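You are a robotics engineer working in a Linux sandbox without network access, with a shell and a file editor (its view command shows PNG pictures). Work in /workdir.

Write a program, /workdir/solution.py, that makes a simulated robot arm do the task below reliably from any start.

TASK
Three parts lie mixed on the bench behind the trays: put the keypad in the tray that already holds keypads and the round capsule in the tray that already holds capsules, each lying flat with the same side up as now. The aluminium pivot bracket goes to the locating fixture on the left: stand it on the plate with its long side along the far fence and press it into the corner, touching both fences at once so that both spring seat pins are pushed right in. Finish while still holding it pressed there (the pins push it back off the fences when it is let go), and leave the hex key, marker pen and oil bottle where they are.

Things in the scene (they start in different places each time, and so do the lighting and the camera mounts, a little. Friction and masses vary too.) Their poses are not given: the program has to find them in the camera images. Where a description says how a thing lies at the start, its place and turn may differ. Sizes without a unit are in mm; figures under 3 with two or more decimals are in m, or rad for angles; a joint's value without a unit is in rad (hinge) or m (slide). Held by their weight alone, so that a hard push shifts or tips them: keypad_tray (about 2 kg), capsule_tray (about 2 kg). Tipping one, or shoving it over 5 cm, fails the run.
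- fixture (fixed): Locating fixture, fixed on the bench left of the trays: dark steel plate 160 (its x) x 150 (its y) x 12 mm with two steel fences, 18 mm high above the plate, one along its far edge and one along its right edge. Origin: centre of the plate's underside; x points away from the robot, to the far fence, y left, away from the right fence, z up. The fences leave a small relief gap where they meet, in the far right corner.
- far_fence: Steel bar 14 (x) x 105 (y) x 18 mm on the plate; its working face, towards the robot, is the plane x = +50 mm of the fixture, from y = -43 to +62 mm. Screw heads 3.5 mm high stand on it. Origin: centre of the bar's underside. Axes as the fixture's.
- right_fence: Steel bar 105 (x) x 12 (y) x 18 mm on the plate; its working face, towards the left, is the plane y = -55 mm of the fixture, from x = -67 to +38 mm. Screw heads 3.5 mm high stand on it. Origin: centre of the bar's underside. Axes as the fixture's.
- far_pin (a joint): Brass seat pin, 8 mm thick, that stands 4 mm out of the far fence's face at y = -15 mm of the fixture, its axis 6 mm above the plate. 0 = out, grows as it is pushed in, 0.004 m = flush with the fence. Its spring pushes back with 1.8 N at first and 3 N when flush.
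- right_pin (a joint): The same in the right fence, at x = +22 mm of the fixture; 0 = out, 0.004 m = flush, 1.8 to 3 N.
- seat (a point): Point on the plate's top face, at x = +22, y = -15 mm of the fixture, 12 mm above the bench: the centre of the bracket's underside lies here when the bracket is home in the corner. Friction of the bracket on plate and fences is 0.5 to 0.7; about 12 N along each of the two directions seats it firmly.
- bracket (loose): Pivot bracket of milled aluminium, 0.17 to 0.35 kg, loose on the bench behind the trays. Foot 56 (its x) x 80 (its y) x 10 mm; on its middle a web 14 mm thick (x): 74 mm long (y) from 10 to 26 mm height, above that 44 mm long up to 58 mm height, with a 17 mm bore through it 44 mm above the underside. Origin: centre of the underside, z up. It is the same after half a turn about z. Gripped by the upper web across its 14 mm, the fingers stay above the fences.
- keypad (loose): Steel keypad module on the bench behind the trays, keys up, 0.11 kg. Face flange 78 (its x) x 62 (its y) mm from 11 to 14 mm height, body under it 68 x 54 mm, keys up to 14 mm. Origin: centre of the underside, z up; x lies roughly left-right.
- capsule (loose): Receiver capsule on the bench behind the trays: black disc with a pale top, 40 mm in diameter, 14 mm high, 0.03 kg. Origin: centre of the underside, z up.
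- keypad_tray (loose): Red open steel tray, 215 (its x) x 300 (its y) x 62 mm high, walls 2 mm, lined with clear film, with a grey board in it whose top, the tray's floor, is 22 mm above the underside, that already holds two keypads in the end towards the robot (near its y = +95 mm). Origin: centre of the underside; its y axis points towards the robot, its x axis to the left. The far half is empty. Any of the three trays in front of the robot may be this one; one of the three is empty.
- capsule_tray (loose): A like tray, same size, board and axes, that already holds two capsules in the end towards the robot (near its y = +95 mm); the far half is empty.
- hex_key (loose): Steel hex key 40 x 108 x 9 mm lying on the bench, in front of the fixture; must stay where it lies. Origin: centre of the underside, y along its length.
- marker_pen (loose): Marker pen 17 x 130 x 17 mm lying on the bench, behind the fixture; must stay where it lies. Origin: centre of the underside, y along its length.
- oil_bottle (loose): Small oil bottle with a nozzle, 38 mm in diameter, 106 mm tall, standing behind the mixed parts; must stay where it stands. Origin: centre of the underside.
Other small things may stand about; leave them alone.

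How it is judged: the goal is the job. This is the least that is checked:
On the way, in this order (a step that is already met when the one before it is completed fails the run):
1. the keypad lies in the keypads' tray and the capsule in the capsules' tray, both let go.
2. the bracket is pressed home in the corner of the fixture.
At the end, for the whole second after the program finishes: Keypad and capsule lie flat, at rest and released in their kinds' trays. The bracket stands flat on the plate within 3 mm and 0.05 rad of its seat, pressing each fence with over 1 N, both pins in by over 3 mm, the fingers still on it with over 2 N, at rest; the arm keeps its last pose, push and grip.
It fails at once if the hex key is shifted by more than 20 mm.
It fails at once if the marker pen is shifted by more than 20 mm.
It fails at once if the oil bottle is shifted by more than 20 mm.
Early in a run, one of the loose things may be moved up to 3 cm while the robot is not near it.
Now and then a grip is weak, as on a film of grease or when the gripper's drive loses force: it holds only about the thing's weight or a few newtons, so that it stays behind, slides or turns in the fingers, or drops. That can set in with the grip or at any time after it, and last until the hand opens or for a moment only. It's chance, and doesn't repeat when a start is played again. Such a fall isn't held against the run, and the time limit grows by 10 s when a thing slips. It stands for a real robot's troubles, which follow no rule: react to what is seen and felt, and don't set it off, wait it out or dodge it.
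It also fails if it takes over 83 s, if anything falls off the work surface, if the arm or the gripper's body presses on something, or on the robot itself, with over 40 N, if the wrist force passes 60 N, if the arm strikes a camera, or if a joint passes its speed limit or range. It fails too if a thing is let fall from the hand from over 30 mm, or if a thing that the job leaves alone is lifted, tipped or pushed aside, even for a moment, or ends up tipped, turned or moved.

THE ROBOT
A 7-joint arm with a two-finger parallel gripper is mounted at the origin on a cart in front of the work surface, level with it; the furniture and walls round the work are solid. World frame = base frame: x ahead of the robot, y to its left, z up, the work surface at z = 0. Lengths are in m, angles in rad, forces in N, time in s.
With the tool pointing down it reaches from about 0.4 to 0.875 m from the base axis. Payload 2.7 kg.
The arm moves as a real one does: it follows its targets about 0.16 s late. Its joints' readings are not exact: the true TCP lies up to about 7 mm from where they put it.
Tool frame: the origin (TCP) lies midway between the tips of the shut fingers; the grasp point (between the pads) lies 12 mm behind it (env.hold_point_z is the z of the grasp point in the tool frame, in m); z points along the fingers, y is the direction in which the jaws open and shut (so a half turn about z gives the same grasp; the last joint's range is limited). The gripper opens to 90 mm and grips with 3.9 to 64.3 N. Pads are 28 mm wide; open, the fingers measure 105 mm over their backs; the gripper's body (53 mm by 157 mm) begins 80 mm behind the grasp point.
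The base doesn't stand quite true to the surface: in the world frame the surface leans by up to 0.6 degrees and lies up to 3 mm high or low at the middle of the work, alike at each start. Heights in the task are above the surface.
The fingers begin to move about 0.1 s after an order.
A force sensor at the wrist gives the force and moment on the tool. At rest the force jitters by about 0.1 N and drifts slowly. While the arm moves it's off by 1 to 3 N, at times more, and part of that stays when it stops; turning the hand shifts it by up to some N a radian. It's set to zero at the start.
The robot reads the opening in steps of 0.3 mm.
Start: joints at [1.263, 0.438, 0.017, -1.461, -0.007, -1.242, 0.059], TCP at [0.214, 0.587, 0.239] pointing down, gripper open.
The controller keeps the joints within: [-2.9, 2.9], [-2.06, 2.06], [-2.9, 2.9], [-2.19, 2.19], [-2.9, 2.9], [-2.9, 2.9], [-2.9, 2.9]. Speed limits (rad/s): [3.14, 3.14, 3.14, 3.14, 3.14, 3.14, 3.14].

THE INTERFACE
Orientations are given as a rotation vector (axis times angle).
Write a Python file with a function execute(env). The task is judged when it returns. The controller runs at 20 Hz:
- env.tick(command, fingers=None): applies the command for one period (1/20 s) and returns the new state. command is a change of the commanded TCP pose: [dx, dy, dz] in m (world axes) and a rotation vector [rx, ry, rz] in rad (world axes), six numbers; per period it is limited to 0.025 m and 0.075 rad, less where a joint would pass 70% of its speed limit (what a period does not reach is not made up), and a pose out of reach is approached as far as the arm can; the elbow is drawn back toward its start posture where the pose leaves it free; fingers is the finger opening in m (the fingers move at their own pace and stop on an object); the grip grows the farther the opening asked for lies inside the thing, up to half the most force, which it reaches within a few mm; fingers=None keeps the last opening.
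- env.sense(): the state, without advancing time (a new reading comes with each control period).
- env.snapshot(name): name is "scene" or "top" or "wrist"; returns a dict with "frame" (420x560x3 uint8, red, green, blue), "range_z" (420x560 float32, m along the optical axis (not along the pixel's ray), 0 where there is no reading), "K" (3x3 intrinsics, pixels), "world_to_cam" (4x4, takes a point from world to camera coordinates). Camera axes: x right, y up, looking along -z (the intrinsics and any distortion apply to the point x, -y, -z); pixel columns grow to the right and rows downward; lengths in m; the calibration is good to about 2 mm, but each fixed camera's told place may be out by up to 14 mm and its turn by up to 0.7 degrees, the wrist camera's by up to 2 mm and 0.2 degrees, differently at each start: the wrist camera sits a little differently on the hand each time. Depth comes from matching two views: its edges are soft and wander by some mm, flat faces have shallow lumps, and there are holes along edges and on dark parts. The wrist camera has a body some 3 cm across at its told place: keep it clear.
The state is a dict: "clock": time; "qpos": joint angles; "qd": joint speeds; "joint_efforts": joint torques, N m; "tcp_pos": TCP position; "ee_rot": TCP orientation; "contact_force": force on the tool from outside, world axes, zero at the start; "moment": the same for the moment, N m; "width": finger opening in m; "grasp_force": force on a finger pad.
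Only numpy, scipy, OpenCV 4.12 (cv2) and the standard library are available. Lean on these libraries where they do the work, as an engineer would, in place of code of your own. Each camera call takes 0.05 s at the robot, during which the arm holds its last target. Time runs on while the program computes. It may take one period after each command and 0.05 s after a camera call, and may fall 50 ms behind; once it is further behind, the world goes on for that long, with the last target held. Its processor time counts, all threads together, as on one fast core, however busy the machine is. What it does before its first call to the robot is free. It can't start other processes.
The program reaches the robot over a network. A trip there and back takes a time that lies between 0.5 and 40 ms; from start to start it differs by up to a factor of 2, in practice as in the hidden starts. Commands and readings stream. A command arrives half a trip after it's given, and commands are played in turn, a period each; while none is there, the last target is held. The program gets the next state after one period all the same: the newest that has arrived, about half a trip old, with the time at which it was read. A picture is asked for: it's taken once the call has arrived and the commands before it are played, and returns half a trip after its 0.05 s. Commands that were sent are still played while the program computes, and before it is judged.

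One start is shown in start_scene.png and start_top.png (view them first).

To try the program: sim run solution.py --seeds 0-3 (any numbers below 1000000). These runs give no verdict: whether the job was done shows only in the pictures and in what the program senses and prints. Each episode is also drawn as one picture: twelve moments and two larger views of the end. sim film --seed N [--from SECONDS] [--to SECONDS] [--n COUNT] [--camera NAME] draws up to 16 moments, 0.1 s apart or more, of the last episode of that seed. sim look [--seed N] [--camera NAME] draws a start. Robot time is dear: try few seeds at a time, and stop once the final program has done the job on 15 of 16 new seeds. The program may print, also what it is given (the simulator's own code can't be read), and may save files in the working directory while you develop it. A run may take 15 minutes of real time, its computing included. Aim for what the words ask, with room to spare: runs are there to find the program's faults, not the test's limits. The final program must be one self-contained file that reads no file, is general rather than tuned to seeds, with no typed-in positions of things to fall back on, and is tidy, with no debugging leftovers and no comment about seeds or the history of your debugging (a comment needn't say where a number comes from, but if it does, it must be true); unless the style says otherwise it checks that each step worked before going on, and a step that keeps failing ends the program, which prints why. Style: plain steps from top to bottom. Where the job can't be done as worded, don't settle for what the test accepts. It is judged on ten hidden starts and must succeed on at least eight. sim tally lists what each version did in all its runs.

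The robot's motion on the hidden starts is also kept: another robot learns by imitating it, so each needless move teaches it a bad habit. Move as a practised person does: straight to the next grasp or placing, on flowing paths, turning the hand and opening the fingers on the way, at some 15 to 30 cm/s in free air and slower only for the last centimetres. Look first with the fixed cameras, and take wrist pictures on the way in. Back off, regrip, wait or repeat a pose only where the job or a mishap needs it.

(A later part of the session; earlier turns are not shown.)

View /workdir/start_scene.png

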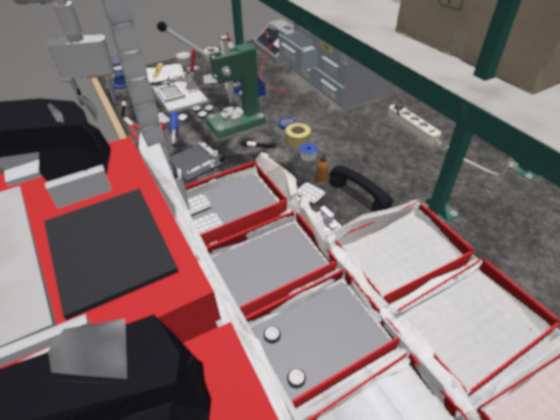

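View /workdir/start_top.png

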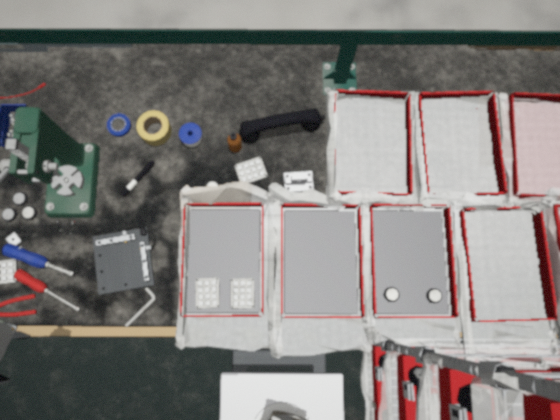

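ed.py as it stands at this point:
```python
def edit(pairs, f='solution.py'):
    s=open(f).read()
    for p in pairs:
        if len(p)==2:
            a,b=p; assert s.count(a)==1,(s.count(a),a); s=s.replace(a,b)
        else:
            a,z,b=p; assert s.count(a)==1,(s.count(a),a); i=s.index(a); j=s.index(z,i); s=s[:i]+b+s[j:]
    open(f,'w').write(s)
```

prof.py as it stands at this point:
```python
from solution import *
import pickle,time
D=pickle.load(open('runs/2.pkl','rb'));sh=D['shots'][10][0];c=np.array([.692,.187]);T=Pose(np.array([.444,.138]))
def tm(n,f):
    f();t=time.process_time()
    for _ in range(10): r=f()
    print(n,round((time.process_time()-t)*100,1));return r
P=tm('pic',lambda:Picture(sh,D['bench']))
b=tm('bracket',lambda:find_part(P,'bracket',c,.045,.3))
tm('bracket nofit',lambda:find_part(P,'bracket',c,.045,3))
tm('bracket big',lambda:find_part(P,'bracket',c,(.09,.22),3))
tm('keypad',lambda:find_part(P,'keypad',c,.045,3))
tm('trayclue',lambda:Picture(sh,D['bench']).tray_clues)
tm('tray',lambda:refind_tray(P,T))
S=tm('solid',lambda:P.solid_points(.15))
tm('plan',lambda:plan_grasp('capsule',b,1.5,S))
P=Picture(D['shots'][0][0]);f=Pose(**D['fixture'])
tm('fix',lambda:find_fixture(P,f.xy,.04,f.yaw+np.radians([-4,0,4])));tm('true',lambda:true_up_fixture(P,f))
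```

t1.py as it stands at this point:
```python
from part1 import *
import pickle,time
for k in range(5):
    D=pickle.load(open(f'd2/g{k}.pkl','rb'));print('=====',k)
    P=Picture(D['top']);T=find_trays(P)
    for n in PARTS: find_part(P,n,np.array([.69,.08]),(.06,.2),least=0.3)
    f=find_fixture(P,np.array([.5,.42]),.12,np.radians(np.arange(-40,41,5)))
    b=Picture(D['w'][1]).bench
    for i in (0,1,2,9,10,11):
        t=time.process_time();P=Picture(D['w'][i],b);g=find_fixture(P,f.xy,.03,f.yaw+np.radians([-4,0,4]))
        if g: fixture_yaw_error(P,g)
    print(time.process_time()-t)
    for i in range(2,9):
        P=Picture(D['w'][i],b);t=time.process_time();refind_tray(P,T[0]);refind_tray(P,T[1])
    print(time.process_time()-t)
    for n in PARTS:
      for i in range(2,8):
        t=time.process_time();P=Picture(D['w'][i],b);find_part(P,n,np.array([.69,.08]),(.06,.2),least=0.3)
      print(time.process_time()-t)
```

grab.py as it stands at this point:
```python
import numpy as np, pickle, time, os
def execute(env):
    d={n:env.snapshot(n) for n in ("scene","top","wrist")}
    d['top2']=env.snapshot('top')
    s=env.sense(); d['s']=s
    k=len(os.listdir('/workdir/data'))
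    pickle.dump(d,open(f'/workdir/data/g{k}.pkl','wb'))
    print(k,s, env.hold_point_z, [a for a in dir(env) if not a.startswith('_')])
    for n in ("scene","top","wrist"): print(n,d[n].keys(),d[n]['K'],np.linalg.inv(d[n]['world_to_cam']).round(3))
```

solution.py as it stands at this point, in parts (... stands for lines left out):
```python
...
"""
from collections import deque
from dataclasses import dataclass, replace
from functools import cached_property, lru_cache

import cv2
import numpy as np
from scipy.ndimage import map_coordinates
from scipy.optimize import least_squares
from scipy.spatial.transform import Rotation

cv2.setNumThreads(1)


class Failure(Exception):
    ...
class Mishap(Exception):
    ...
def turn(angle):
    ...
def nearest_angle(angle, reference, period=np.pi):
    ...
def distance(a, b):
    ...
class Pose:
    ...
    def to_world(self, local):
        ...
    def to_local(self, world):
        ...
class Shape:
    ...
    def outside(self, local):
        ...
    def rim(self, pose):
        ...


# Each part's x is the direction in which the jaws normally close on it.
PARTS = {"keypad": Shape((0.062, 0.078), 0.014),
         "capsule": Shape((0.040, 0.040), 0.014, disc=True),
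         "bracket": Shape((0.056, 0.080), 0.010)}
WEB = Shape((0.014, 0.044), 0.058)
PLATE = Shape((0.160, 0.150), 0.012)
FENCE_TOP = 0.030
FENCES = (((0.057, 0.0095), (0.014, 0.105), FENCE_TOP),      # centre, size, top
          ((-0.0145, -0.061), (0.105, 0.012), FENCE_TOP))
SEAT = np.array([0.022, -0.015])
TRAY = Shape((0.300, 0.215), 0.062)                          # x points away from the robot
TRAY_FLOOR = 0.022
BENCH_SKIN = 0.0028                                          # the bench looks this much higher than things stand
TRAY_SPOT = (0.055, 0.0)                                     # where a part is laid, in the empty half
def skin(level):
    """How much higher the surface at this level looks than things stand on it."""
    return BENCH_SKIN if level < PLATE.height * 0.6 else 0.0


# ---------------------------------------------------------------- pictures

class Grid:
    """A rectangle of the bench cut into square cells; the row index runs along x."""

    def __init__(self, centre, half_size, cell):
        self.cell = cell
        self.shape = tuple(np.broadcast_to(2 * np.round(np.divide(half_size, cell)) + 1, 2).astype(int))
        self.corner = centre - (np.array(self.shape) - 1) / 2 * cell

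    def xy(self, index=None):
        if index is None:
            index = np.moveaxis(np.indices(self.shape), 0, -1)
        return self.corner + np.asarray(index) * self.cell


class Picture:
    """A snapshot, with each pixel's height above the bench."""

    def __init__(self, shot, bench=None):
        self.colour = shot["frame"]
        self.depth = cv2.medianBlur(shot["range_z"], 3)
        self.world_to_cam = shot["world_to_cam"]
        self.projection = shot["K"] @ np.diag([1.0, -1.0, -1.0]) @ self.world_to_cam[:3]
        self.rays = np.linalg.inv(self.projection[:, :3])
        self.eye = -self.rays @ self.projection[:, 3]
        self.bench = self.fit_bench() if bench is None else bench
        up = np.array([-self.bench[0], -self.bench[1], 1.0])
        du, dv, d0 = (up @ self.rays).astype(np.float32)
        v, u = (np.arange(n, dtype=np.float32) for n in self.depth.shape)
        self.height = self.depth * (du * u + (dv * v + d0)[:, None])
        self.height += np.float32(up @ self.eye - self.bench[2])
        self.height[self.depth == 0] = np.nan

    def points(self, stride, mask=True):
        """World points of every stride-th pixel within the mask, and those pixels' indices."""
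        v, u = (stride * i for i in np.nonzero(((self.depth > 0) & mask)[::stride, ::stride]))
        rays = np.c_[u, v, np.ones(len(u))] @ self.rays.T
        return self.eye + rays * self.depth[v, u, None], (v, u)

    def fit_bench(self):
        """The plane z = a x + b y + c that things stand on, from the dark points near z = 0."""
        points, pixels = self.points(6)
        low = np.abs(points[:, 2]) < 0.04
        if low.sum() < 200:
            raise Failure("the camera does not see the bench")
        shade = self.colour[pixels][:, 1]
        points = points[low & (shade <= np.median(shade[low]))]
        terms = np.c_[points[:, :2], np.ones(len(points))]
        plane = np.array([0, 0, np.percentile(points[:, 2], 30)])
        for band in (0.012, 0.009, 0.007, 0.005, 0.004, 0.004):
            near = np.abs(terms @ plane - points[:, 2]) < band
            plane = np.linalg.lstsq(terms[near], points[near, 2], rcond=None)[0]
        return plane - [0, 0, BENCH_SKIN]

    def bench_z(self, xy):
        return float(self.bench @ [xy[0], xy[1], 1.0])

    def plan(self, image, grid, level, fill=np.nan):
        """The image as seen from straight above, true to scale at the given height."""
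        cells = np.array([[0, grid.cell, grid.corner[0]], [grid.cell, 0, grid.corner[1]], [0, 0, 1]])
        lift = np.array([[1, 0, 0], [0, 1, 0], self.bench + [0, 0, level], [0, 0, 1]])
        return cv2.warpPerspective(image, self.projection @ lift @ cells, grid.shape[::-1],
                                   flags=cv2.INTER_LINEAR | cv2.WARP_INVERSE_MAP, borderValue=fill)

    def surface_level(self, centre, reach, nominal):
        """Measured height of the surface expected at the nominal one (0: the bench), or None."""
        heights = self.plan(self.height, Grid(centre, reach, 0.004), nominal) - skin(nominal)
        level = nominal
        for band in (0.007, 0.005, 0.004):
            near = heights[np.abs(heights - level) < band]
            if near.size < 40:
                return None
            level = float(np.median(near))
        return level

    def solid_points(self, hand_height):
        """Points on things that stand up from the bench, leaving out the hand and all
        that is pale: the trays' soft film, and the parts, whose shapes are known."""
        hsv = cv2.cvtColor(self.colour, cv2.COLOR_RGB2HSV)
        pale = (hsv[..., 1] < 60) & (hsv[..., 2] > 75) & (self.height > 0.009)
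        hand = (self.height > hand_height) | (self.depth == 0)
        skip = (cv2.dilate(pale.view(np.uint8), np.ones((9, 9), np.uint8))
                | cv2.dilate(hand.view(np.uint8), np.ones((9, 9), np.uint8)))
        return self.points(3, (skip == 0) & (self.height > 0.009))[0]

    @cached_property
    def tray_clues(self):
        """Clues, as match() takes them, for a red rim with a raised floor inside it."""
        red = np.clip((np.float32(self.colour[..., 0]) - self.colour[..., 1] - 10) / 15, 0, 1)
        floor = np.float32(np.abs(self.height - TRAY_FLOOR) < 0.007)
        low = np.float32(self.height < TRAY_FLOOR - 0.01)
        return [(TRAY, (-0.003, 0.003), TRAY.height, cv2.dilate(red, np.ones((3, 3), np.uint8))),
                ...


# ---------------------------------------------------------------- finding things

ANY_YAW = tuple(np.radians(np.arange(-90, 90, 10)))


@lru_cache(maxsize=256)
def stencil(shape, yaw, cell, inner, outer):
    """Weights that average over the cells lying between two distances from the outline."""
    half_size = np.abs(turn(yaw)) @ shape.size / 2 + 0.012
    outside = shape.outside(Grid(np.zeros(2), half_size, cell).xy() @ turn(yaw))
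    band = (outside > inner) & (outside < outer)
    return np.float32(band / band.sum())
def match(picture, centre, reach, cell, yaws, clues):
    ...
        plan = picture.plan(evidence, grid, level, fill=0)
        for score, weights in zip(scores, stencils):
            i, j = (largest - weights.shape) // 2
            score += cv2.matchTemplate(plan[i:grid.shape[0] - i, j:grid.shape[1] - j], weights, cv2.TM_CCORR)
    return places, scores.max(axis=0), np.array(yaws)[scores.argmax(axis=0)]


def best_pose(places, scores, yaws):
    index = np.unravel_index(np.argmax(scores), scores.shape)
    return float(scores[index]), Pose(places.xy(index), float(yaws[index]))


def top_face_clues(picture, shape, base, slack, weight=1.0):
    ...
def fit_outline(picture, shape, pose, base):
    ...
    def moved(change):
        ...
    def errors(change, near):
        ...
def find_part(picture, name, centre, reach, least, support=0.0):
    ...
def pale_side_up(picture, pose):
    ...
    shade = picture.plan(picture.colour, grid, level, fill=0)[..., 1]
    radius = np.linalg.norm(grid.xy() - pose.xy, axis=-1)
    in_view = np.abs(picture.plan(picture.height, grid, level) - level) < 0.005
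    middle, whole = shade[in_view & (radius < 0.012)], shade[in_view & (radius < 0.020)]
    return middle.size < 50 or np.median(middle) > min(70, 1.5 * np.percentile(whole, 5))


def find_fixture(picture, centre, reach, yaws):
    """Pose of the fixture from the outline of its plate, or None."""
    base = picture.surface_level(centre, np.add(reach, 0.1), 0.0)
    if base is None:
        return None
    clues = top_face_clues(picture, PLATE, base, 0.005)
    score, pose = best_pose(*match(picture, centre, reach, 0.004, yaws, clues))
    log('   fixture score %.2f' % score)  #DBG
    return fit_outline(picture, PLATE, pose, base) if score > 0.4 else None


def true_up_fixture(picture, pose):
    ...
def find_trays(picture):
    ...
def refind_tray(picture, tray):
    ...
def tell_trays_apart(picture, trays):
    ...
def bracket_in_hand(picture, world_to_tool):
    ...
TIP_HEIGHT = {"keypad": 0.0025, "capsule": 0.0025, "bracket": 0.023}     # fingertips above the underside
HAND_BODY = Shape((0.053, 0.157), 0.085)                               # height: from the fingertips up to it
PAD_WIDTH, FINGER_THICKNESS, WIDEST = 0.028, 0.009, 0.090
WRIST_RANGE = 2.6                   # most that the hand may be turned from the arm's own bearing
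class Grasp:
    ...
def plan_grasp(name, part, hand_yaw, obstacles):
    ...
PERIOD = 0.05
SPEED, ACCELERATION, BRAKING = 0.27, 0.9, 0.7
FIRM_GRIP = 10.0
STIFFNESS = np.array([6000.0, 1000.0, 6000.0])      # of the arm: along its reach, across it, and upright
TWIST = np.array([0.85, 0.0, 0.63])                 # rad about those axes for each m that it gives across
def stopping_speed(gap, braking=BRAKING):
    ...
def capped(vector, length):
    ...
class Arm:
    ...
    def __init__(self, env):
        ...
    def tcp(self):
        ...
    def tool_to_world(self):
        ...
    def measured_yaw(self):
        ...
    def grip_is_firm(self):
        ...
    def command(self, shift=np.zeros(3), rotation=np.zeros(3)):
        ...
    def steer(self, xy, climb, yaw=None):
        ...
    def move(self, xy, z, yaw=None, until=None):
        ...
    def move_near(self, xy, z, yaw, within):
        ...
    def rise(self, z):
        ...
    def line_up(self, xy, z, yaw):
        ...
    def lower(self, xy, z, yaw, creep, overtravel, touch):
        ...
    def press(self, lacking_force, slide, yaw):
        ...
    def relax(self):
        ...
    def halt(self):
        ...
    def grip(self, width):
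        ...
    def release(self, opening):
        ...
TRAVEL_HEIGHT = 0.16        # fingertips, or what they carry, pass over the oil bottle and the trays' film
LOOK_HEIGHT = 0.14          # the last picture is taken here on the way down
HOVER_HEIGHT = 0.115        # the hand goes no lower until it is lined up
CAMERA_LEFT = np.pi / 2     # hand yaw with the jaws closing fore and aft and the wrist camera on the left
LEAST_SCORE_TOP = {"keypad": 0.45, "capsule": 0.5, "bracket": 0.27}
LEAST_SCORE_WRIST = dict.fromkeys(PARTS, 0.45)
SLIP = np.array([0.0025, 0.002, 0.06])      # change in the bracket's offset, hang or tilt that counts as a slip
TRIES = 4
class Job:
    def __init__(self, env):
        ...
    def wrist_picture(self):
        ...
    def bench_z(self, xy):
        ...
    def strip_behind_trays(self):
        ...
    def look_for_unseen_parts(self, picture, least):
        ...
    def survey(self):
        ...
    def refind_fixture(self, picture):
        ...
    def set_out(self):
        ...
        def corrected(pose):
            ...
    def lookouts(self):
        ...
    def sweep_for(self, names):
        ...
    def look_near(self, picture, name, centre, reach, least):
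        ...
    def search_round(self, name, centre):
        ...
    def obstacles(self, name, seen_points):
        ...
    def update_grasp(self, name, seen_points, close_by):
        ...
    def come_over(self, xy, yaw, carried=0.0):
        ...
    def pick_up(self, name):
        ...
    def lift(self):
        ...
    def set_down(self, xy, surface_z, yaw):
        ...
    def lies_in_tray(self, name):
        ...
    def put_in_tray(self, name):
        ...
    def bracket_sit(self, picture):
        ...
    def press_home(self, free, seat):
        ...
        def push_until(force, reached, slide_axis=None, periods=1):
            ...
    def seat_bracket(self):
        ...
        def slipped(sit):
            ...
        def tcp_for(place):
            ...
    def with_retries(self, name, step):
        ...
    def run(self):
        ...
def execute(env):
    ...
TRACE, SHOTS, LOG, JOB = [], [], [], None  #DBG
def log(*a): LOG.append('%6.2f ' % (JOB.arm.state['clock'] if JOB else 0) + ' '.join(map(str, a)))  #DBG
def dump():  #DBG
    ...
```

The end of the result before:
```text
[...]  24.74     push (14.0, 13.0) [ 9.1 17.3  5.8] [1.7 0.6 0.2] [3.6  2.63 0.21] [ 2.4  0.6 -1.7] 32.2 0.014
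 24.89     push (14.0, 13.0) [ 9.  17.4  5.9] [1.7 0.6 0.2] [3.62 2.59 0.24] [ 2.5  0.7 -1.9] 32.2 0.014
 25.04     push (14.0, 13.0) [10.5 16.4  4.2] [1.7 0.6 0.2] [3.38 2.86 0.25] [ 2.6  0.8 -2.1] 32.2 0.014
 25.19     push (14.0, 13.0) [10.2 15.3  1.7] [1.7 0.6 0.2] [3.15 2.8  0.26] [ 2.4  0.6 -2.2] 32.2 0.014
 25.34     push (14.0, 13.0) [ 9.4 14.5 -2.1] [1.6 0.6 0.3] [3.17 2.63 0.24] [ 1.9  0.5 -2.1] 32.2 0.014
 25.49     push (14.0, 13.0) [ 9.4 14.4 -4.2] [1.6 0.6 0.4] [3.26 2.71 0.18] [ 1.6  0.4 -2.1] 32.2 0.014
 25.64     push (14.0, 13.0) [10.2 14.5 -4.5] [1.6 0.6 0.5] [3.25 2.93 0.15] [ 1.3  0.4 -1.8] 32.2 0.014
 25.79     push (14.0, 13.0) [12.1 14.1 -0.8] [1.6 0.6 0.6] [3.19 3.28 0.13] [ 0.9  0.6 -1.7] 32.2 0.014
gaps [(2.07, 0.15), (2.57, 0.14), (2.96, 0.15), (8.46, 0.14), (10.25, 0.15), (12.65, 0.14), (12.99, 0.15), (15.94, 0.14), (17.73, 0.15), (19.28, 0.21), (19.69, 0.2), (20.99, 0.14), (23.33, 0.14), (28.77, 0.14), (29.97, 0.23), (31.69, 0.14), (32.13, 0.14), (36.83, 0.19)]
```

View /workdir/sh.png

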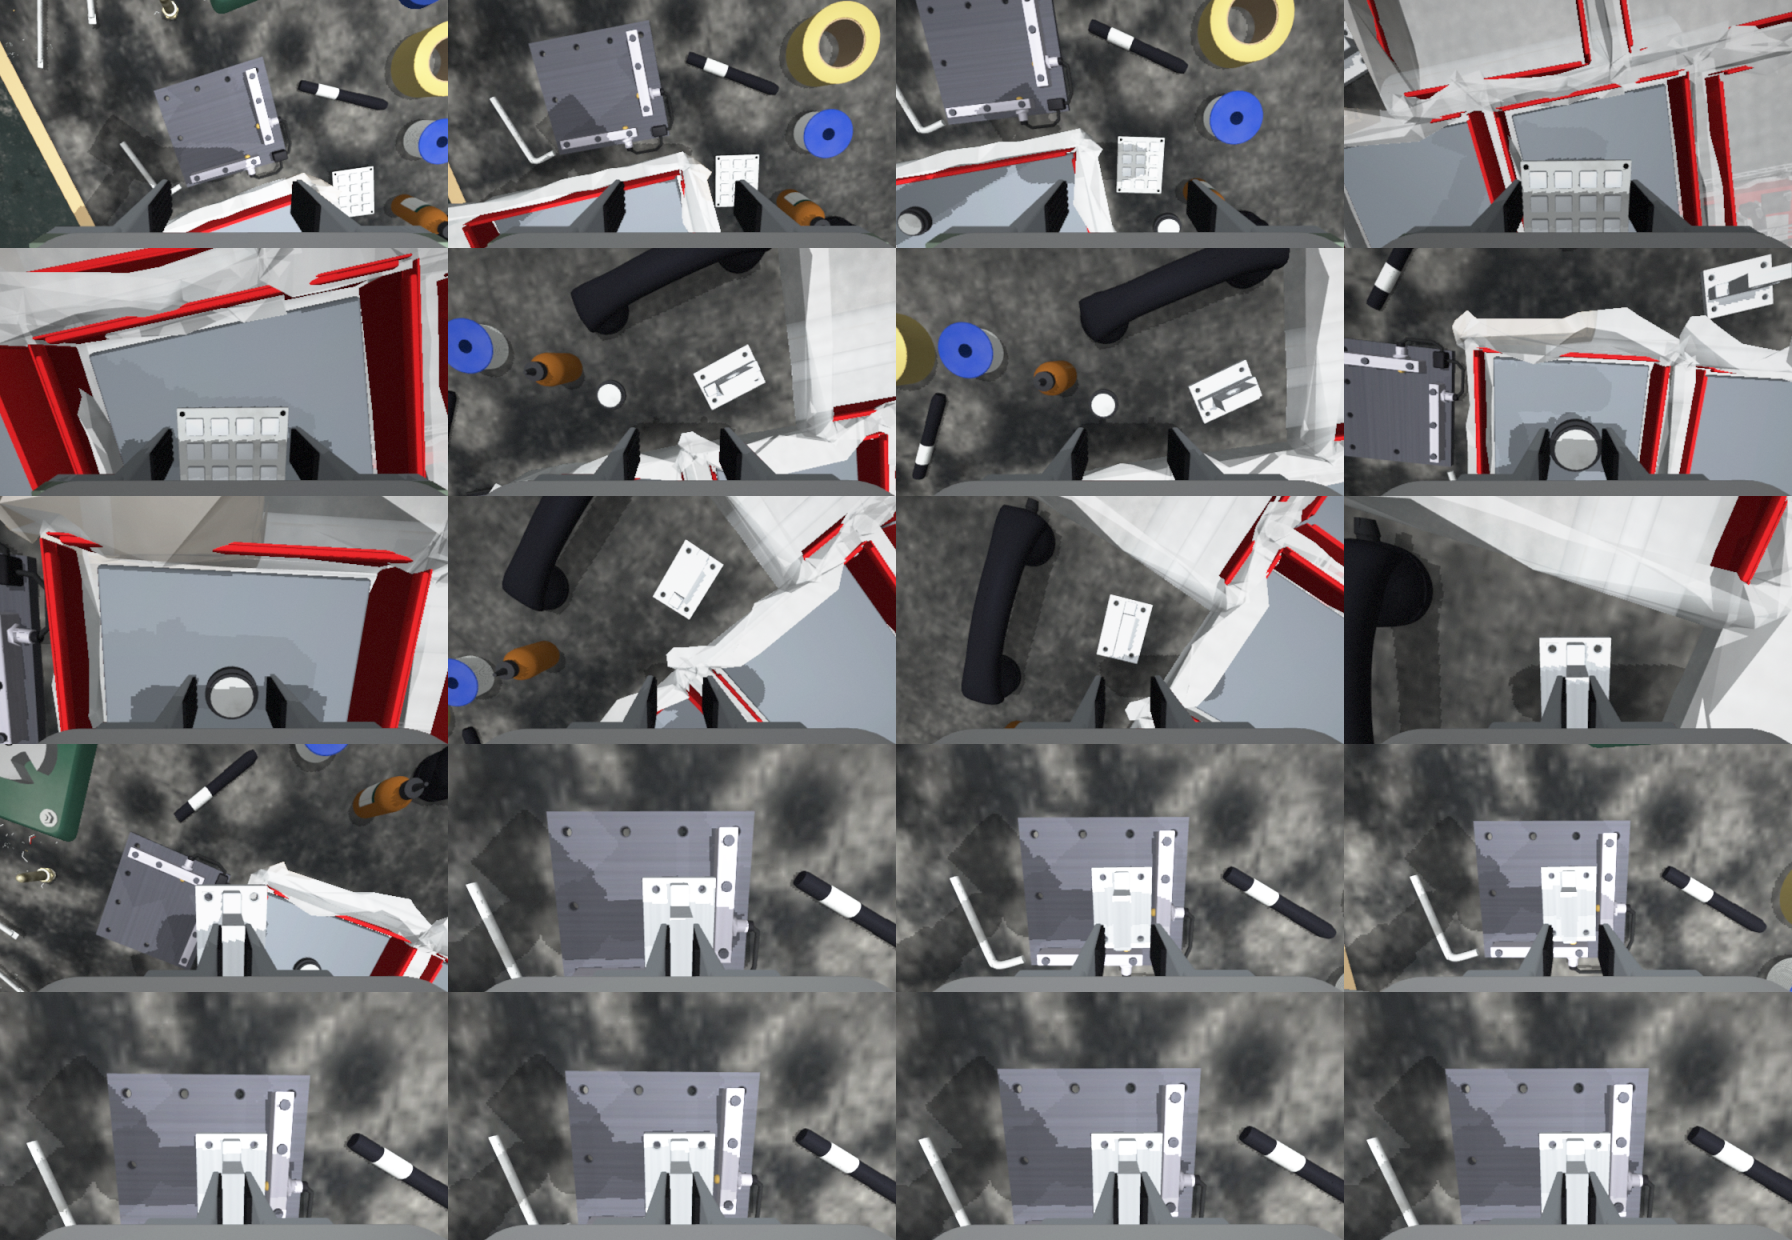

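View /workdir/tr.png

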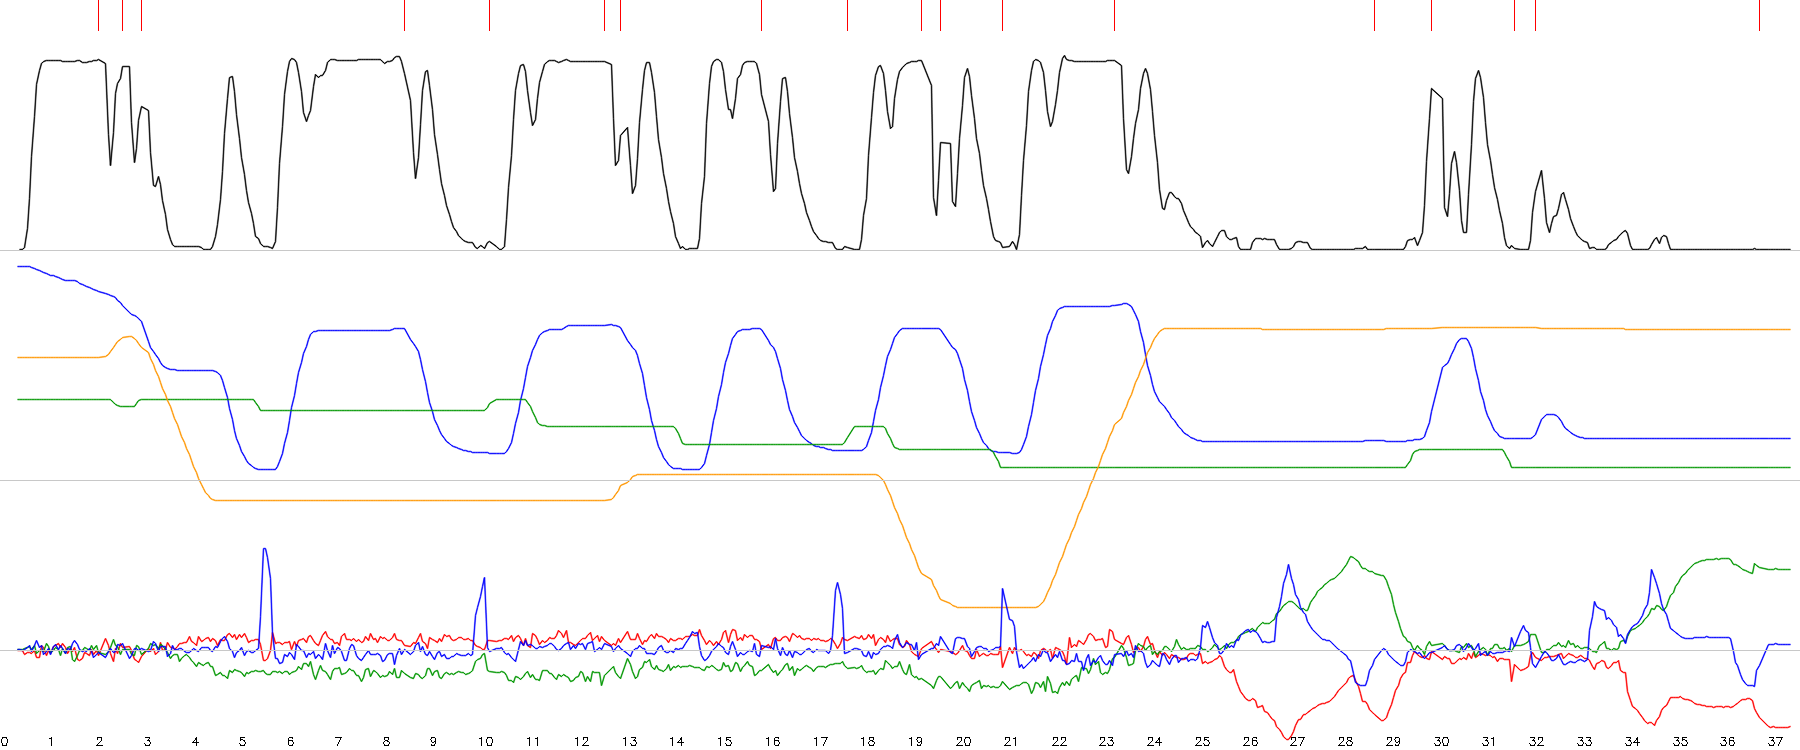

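```bash
cd /workdir; cat > an.py <<'E'
import pickle,sys,numpy as np
from scipy.spatial.transform import Rotation as R
for k,a,b in (('s9',21.6,26.4),('s7',25.2,28.6)):
  T=pickle.load(open(f'runs/{k}.pkl','rb'))['trace'];print(k)
  for c,y,s in [x for x in T if a<=x[2]['clock']<=b][::3]:
    Q=R.from_rotvec([0,0,-np.arctan2(*s['tcp_pos'][1::-1])])
    print('%.2f'%s['clock'],'off',(Q.apply(c-s['tcp_pos'])*1e3).round(1),'F',(-Q.apply(s['contact_force'])).round(1),'r %.1f'%(np.hypot(*s['tcp_pos'][:2])*1e3),s['joint_efforts'].round(1))
E
python3 an.py; python3 - <<'E'
from solution import *
import pickle
for k,i,g in (('s6',1,(.6822,.2118,-.2)),('s6',5,None),('s7',1,(.6867,.0787,-.19)),('s7',2,(.6867,.0787,-.19)),('s8',5,(.6899,.0801,-.16)),('s8',6,(.6899,.0801,-.16))):
    D=pickle.load(open(f'runs/{k}.pkl','rb'));P=Picture(D['shots'][i][0],D['bench']);S=P.solid_points(.15);S=S[(S[:,0]>.7)&(S[:,1]>-.05)&(S[:,1]<.22)&(S[:,0]<.8)]
    print(k,i)
    for lo,hi in((.06,.08),(.08,.09),(.09,.1),(.1,.11),(.11,.2)):
        q=S[(S[:,2]>lo)&(S[:,2]<hi)]
        if len(q): print('  ',lo,len(q),q[:,:2].min(0).round(3),q[:,:2].max(0).round(3), g and HAND_BODY.outside(Pose(np.array(g[:2]),g[2]+np.pi/2).to_local(q[:,:2])).min().round(4))
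E
```

```text
s9
21.64 off [-0.6  0.  -3. ] F [-0.1 -1.3  1.2] r 656.1 [  6.1 -23.8  -7.6   5.2   1.1   1.4  -0.3]
21.79 off [-0.  -0.6 -0.3] F [ 1.4 -1.6 -8.5] r 656.4 [  5.7 -19.1  -7.3   4.9   1.2   1.7  -0.3]
21.94 off [ 2.6 -2.6  0. ] F [-1.2 -2.4 -5.5] r 656.4 [  4.2 -18.   -8.1  11.6   1.   -0.1  -0.2]
22.09 off [ 3.9 -3.7  0.3] F [ 0.9 -1.6 -5.5] r 657.6 [  1.  -18.8  -7.6  13.4   1.   -1.2  -0.4]
22.24 off [ 3.7 -5.2  0.5] F [ 3.2 -2.2 -7.1] r 659.4 [ -2.2 -19.2  -7.7  13.7   0.8  -0.5  -0.3]
22.39 off [ 3.4 -6.5  0.7] F [ 3.  -2.8 -6. ] r 660.7 [ -4.4 -19.7  -8.2  14.    0.6  -0.6  -0.4]
22.54 off [ 2.8 -7.5  1. ] F [ 2.3 -3.4 -5. ] r 661.8 [ -5.5 -20.4  -9.1  14.2   0.4  -0.7  -0.3]
22.69 off [ 2.7 -7.8  1.1] F [ 2.1 -3.4 -1.4] r 662.4 [ -9.7 -21.8  -9.6  15.4   0.2  -0.8  -0.4]
22.84 off [ 3.2 -7.7  1.1] F [ 6.2 -7.2 -4.9] r 662.3 [-10.8 -21.6 -11.6  16.2  -0.7   0.2  -0.2]
22.99 off [  1.9 -10.9   1.3] F [ 6.5 -8.4 -4.7] r 662.2 [-13.1 -23.3 -12.4  15.2  -0.9   0.6  -0.2]
23.14 off [  0.7 -13.2   1.6] F [ 10.2 -11.6  -8.8] r 661.9 [-14.  -29.8 -14.2  10.1  -1.8   1.8  -0.1]
23.29 off [ -0.5 -14.5   2.2] F [ 11.  -14.5 -15.1] r 661.5 [-16.  -37.2 -15.6   5.6  -2.2   3.3  -0.2]
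23.44 off [ -0.5 -13.9   3.3] F [  8.4 -14.9 -14.2] r 660.3 [-15.5 -39.9 -15.1   4.1  -1.9   3.9  -0.3]
23.59 off [ -0.  -13.7   4. ] F [  6.3 -12.6  -9.6] r 659.2 [-14.5 -42.1 -15.    4.9  -1.8   3.2  -0.2]
23.74 off [ -0.1 -15.    4.5] F [  4.4 -14.8  -6.1] r 658.8 [-15.6 -44.1 -16.9   4.6  -2.3   2.6  -0.1]
23.89 off [ -0.5 -15.9   4.8] F [  2.7 -17.4  -4.1] r 658.8 [-16.4 -45.  -18.7   4.4  -2.8   2.1  -0.2]
24.04 off [ -0.4 -16.2   4.9] F [  1.7 -18.9  -3.2] r 658.8 [-15.8 -45.5 -19.8   4.3  -3.2   1.7  -0.2]
24.19 off [ -0.  -16.1   5. ] F [  1.5 -19.7  -3.1] r 658.8 [-15.1 -44.9 -20.5   4.8  -3.4   1.7  -0.1]
24.34 off [  0.3 -15.7   5.1] F [  0.9 -20.3  -3.3] r 658.8 [-13.8 -43.5 -20.9   6.3  -3.6   1.3  -0.2]
24.49 off [  0.7 -15.1   5.2] F [  0.5 -20.6  -3.5] r 658.7 [-12.1 -42.  -21.1   7.9  -3.6   0.9  -0.2]
24.64 off [  1.2 -14.3   5.3] F [  0.3 -20.7  -3.6] r 658.7 [-10.4 -40.6 -21.2   9.7  -3.5   0.5  -0.1]
24.79 off [  1.6 -13.6   5.4] F [  0.1 -20.7  -3.7] r 658.7 [ -8.5 -39.1 -21.2  11.4  -3.6   0.1  -0. ]
24.94 off [  2.1 -12.9   5.5] F [  0.  -20.7  -3.7] r 658.7 [ -6.7 -37.6 -21.3  13.3  -3.6  -0.4  -0.1]
25.09 off [  2.5 -12.2   5.6] F [  2.  -20.5  -1.9] r 658.7 [ -4.9 -36.  -21.1  14.6  -3.6  -0.8  -0.1]
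25.24 off [  2.8 -11.8   5.5] F [  2.3 -18.7   1.7] r 658.7 [ -5.3 -34.6 -20.2  16.   -3.6  -1.2  -0.1]
25.39 off [  3.1 -11.9   5.1] F [  1.4 -18.1   5.4] r 658.7 [ -4.8 -32.6 -20.1  16.8  -3.6  -1.2  -0.2]
25.54 off [  3.4 -12.3   4.4] F [  1.9 -18.1   6.9] r 658.7 [ -4.9 -29.6 -20.3  17.6  -3.7  -1.1  -0.1]
25.69 off [  3.7 -12.5   3.5] F [  2.8 -18.6   6.7] r 658.8 [ -5.1 -26.  -20.5  18.1  -3.8  -0.8  -0.2]
25.84 off [  3.9 -12.5   2.9] F [  5.3 -19.5   2.3] r 658.8 [ -5.5 -25.  -20.7  17.8  -3.9  -0.1  -0.3]
26.07 off [  3.9 -12.5   2.8] F [  6.9 -19.8  -1.4] r 658.8 [ -5.8 -23.3 -20.4  17.6  -3.9   0.4  -0.3]
26.23 off [  3.9 -12.5   2.8] F [  6.8 -19.8  -1.5] r 658.8 [ -5.8 -23.2 -20.5  17.7  -3.8   0.5  -0.3]
26.38 off [  3.9 -12.5   2.8] F [  6.8 -20.   -1.3] r 658.8 [ -5.8 -23.2 -20.6  17.6  -3.7   0.4  -0.2]
s7
25.23 off [ 1.8 -0.2 -0.4] F [ 2.3 -0.5 -8.8] r 669.5 [  6.1 -18.2  -6.   12.7   1.2   1.8  -0.3]
25.38 off [ 3.5 -3.6 -0.2] F [ 1.  -0.8 -3.1] r 669.9 [  5.5 -19.5  -6.2  14.6   1.    1.4  -0.2]
25.52 off [ 3.2 -4.7 -0.2] F [ 0.5 -0.9 -1.6] r 672.2 [  5.7 -21.9  -6.3  14.7   1.    0.9  -0.3]
25.68 off [ 1.6 -4.5 -0.2] F [ 0.  -0.7 -0.1] r 675.2 [  6.1 -23.1  -6.2  14.7   1.   -0.3  -0.4]
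25.82 off [ 0.1 -5.5 -0.3] F [ 2.  -3.5  0. ] r 677.1 [  4.5 -23.5  -8.   15.4   0.3  -1.3  -0.4]
25.98 off [ 0.4 -5.8 -0.5] F [ 3.5 -7.1 -1.5] r 677.2 [  2.3 -22.7 -10.3  15.9  -0.5  -0.9  -0.2]
26.12 off [-0.  -7.1 -0.5] F [ 5.5 -8.7 -3.6] r 677.2 [  1.  -22.  -11.7  16.4  -1.2  -0.4  -0.1]
26.27 off [-1.5 -9.1 -0.4] F [ 5.4 -9.5 -3.5] r 676.9 [  0.1 -23.8 -12.6  15.6  -1.3  -0.   -0.2]
26.43 off [ -1.5 -10.    0.1] F [  4.3 -11.5 -11.1] r 675.5 [ -0.6 -28.8 -13.7  12.9  -1.5   1.2  -0.2]
26.57 off [ -1.6 -11.1   1. ] F [  3.2 -13.5 -14.6] r 674.7 [ -2.1 -33.3 -15.4  10.7  -1.9   1.2  -0.3]
26.73 off [ -1.9 -11.8   2.1] F [  3.3 -15.3 -18.4] r 674.4 [ -3.2 -36.9 -16.7   9.2  -2.2   1.1  -0.3]
26.88 off [ -1.6 -11.3   3.1] F [  3.1 -14.4 -13. ] r 673.4 [ -2.7 -39.4 -16.1   9.7  -2.3   1.2  -0.3]
27.02 off [ -1.2 -11.3   3.7] F [  3.  -13.7  -8.8] r 672.4 [ -2.3 -42.1 -15.8   9.8  -2.2   1.1  -0.3]
27.18 off [ -1.5 -12.    4. ] F [  0.5 -15.2  -5.5] r 672.2 [ -3.  -44.2 -16.9   9.4  -2.4   0.5  -0.3]
27.32 off [ -1.9 -12.5   4.2] F [ -1.7 -16.   -3.3] r 672.2 [ -3.6 -45.4 -17.6   9.2  -2.6   0.   -0.3]
27.48 off [ -1.7 -13.5   4.3] F [ -3.6 -16.6  -2.2] r 672.1 [ -3.9 -45.4 -18.1   9.7  -2.7  -0.5  -0.4]
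27.62 off [ -1.3 -14.7   4.2] F [ -5.3 -17.4   0.7] r 672.1 [ -4.6 -42.1 -19.1  11.3  -3.   -1.1  -0.4]
27.77 off [ -0.6 -15.4   3.5] F [ -4.8 -18.2   6.9] r 672.0 [ -4.9 -37.3 -19.8  13.5  -3.4  -1.4  -0.4]
27.93 off [ -0.1 -15.8   2.5] F [ -1.9 -18.6   7.4] r 671.9 [ -5.5 -31.  -20.3  15.5  -3.8  -1.7  -0.4]
28.07 off [  0.1 -16.1   1.2] F [  0.4 -19.4   7.5] r 671.9 [ -5.8 -25.9 -20.6  17.   -4.2  -1.7  -0.4]
28.32 off [  0.1 -16.1   1.3] F [  3.4 -20.4   1.8] r 671.9 [ -6.3 -25.  -21.   16.8  -4.4  -1.4  -0.4]
28.47 off [  0.1 -16.2   1.3] F [  3.6 -20.3   1.7] r 671.9 [ -6.3 -25.1 -21.   16.8  -4.4  -1.3  -0.4]
s6 1
   0.06 35 [0.739 0.164] [0.766 0.178] -0.0049
   0.08 19 [0.744 0.164] [0.764 0.172] -0.0004
s6 5
   0.06 114 [0.736 0.065] [0.8   0.176] None
   0.08 40 [0.742 0.144] [0.766 0.164] None
   0.09 20 [0.746 0.147] [0.76  0.163] None
   0.1 4 [0.752 0.155] [0.757 0.157] None
s7 1
   0.06 71 [0.757 0.051] [0.8   0.105] -0.0056
   0.08 15 [0.764 0.05 ] [0.782 0.058] 0.0017
s7 2
   0.06 75 [0.761 0.049] [0.8   0.104] -0.0016
   0.08 13 [0.765 0.052] [0.78  0.057] 0.0025
   0.09 1 [0.765 0.053] [0.765 0.053] 0.0035
s8 5
   0.06 123 [0.75  0.066] [0.8   0.126] -0.0046
   0.08 34 [0.758 0.096] [0.772 0.119] 0.0022
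   0.09 51 [0.759 0.098] [0.776 0.116] 0.0031
   0.1 10 [0.765 0.105] [0.77  0.109] 0.01
s8 6
   0.06 96 [0.751 0.082] [0.8   0.124] -0.0019
   0.08 13 [0.758 0.099] [0.763 0.116] 0.0035
```

```bash
cd /workdir; python3 - <<'E'
from ed import edit
edit([
('from scipy.ndimage','from scipy import fft\nfrom scipy.ndimage'),
('''PLATE = Shape''','''BOTTLE = (Shape((0.038, 0.038), 0.075, disc=True), Shape((0.018, 0.018), 0.106, disc=True))    # body, nozzle
PLATE = Shape'''),
('@lru_cache(maxsize=256)','def best_pose','''@lru_cache(maxsize=64)
def stencils(shape, yaws, cell, band, reach):
    """For each yaw, weights that average over the cells within a band of distances from the outline."""
    cells = Grid(np.zeros(2), reach, cell).xy()
    outside = np.array([shape.outside(cells @ turn(yaw)) for yaw in yaws])
    within = (outside > band[0]) & (outside < band[1])
    return np.float32(within / within.sum(axis=(1, 2), keepdims=True))


def match(picture, centre, reach, cell, yaws, clues):
    """Slide and turn a model over the bench.  Each clue is a shape, a band of distances
    from its outline, the height it lies at, and an image of the evidence for it; the first
    clue's shape is the largest.  Returns the grid of places, and the best score and yaw at each."""
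    places = Grid(centre, reach, cell)
    rim = int(np.ceil((np.hypot(*clues[0][0].size) / 2 + 0.012) / cell))
    grid = Grid(centre, (np.array(places.shape) // 2 + rim) * cell, cell)
    size = [fft.next_fast_len(n, real=True) for n in grid.shape]
    spectrum = sum(fft.rfft2(picture.plan(evidence, grid, level, fill=0), size)
                   * fft.rfft2(stencils(shape, tuple(yaws), cell, band, rim * cell), size).conj()
                   for shape, band, level, evidence in clues)
    scores = fft.irfft2(spectrum, size)[:, :places.shape[0], :places.shape[1]]
    return places, scores.max(axis=0), np.array(yaws)[scores.argmax(axis=0)]


'''),
('''        hsv = cv2.cvtColor(self.colour, cv2.COLOR_RGB2HSV)
''','''    @cached_property
    def tray_clues''','''        pale = cv2.inRange(self.hsv, (0, 0, 100), (180, 60, 255)) & (self.height > 0.009)
        hand = (self.height > hand_height).view(np.uint8)
        skip = cv2.dilate(pale, np.ones((7, 7), np.uint8)) | cv2.dilate(hand, np.ones((11, 11), np.uint8))
        return self.points(3, (skip == 0) & (self.height > 0.009))[0]

    @cached_property
    def hsv(self):
        return cv2.cvtColor(self.colour, cv2.COLOR_RGB2HSV)

'''),
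('''def find_fixture(''','''def find_bottle(picture, centre, reach, tip_above):
    """Pose of the oil bottle, from the nozzle over its amber body; None unless that shows up to the given height."""
    amber = (cv2.inRange(picture.hsv, (8, 120, 45), (19, 255, 255)) > 0) & (picture.height > 0.04)
    body = picture.points(1, amber)[0]
    body = body[np.linalg.norm(body[:, :2] - centre, axis=1) < reach]
    if len(body) < 20:
        return None
    nozzle = picture.points(1, (picture.height > 0.06) & (picture.height < 0.115))[0]
    nozzle = nozzle[np.linalg.norm(nozzle[:, :2] - np.median(body[:, :2], axis=0), axis=1) < 0.03]
    if len(nozzle) < 10:
        return None
    top = np.sort(nozzle[:, 2])[-4]
    xy = np.median(nozzle[nozzle[:, 2] > top - 0.006, :2], axis=0)
    log('   bottle', xy.round(4), round(top - picture.bench_z(xy), 3))  #DBG
    return Pose(xy, 0.0, picture.bench_z(xy)) if top - picture.bench_z(xy) > tip_above else None


def find_fixture('''),
])
E
OMP_NUM_THREADS=1 OPENBLAS_NUM_THREADS=1 python3 prof.py | paste -s; cat > t4.py <<'E'
from solution import *
import solution,pickle
for k in range(5):
    D=pickle.load(open(f'd2/g{k}.pkl','rb'));b=Picture(D['w'][1]).bench;solution.LOG.clear()
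    P=Picture(D['top']);f=find_fixture(P,np.array([.5,.42]),.13,tuple(np.radians(np.arange(-36,37,6))));g=find_fixture(Picture(D['w'][1]),f.xy,.04,[f.yaw])
    B=find_bottle(P,np.array([.72,.07]),.25,0);print(k,(B.xy+g.xy-f.xy).round(4))
    for i in range(1,8): 
        P=Picture(D['w'][i],b);find_bottle(P,B.xy,.07,0)
    print([l[17:] for l in solution.LOG if 'bottle' in l])
    P=Picture(D['w'][4],b);p,px=P.points(1,(P.height>.088)&(P.height<.11));m=np.linalg.norm(p[:,:2]-B.xy,axis=1)<.03;print(np.percentile(P.hsv[px][m][:,2],[10,50,90]) if m.any() else '')
solution.LOG.clear()
for k in range(32):
    find_bottle(Picture(pickle.load(open(f'data/g{k}.pkl','rb'))['top']),np.array([.72,.07]),.25,0) or print('none',k)
print([l[17:] for l in solution.LOG if 'bottle' in l])
E
python3 t4.py
```

```text
pic 2.0	bracket 24.1	bracket nofit 13.8	bracket big 44.9	keypad 8.1	trayclue 6.1	tray 5.1	solid 3.3	plan 3.4	fix 35.2	true 20.5
0 [0.7974 0.1701]
['[0.8065 0.1711] 0.088', '[0.8016 0.1739] 0.101', '[0.8018 0.1726] 0.105', '[0.8019 0.1714] 0.104', '[0.802  0.1714] 0.105', '[0.8009 0.1712] 0.105', '[0.8016 0.1723] 0.106']
[46. 76. 81.]
1 [0.7725 0.1451]
['[0.7617 0.1661] 0.093', '[0.7649 0.1562] 0.101', '[0.7705 0.1454] 0.104', '[0.7712 0.1454] 0.104', '[0.7701 0.1459] 0.105', '[0.7687 0.1333] 0.074', '[0.7694 0.1456] 0.105', '[0.7393 0.1632] 0.103']
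[44.8 69.  72. ]
2 [0.7552 0.0255]
['[0.7525 0.0137] 0.093', '[0.7489 0.0541] 0.105', '[0.7549 0.0225] 0.105', '[0.7538 0.022 ] 0.104', '[0.7405 0.0451] 0.11']
[40. 68. 74.]
3 [0.7431 0.161 ]
['[0.7498 0.1648] 0.088', '[0.7417 0.1593] 0.105', '[0.7419 0.1582] 0.104', '[0.7425 0.1586] 0.103', '[0.7421 0.1581] 0.104', '[0.74   0.1398] 0.061', '[0.7423 0.1572] 0.105', '[0.7407 0.1648] 0.111']
[38.1 69.  77. ]
4 [0.7629 0.147 ]
['[0.7539 0.1508] 0.093', '[0.7532 0.1614] 0.1', '[0.7671 0.1498] 0.109', '[0.7695 0.1487] 0.103', '[0.7684 0.1486] 0.104', '[0.7675 0.1343] 0.072', '[0.7678 0.1475] 0.105', '[0.743  0.1624] 0.1']
[44.7 70.  73. ]
['[0.8057 0.1681] 0.091', '[0.7601 0.1685] 0.092', '[0.7517 0.0137] 0.092', '[0.7584 0.153 ] 0.089', '[0.7474 0.1639] 0.092', '[0.7645 0.1571] 0.085', '[0.7473 0.1601] 0.091', '[0.7736 0.0482] 0.09', '[0.7497 0.1353] 0.089', '[0.7481 0.2024] 0.089', '[0.8041 0.1761] 0.091', '[0.7635 0.1013] 0.089', '[0.7699 0.1751] 0.09', '[0.787  0.1715] 0.091', '[0.7646 0.0628] 0.092', '[0.7402 0.1796] 0.091', '[0.7385 0.1629] 0.091', '[0.7479 0.0833] 0.091', '[0.7637 0.15  ] 0.091', '[0.7567 0.064 ] 0.091', '[0.7695 0.1261] 0.09', '[0.7666 0.19  ] 0.089', '[0.7457 0.0218] 0.092', '[0.8011 0.1527] 0.092', '[0.75   0.1788] 0.091', '[0.7339 0.1384] 0.088', '[0.7459 0.1204] 0.092', '[0.7675 0.0445] 0.091', '[0.7656 0.14  ] 0.09', '[0.7636 0.152 ] 0.093', '[0.7507 0.1252] 0.094', '[0.7933 0.1622] 0.09']
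```

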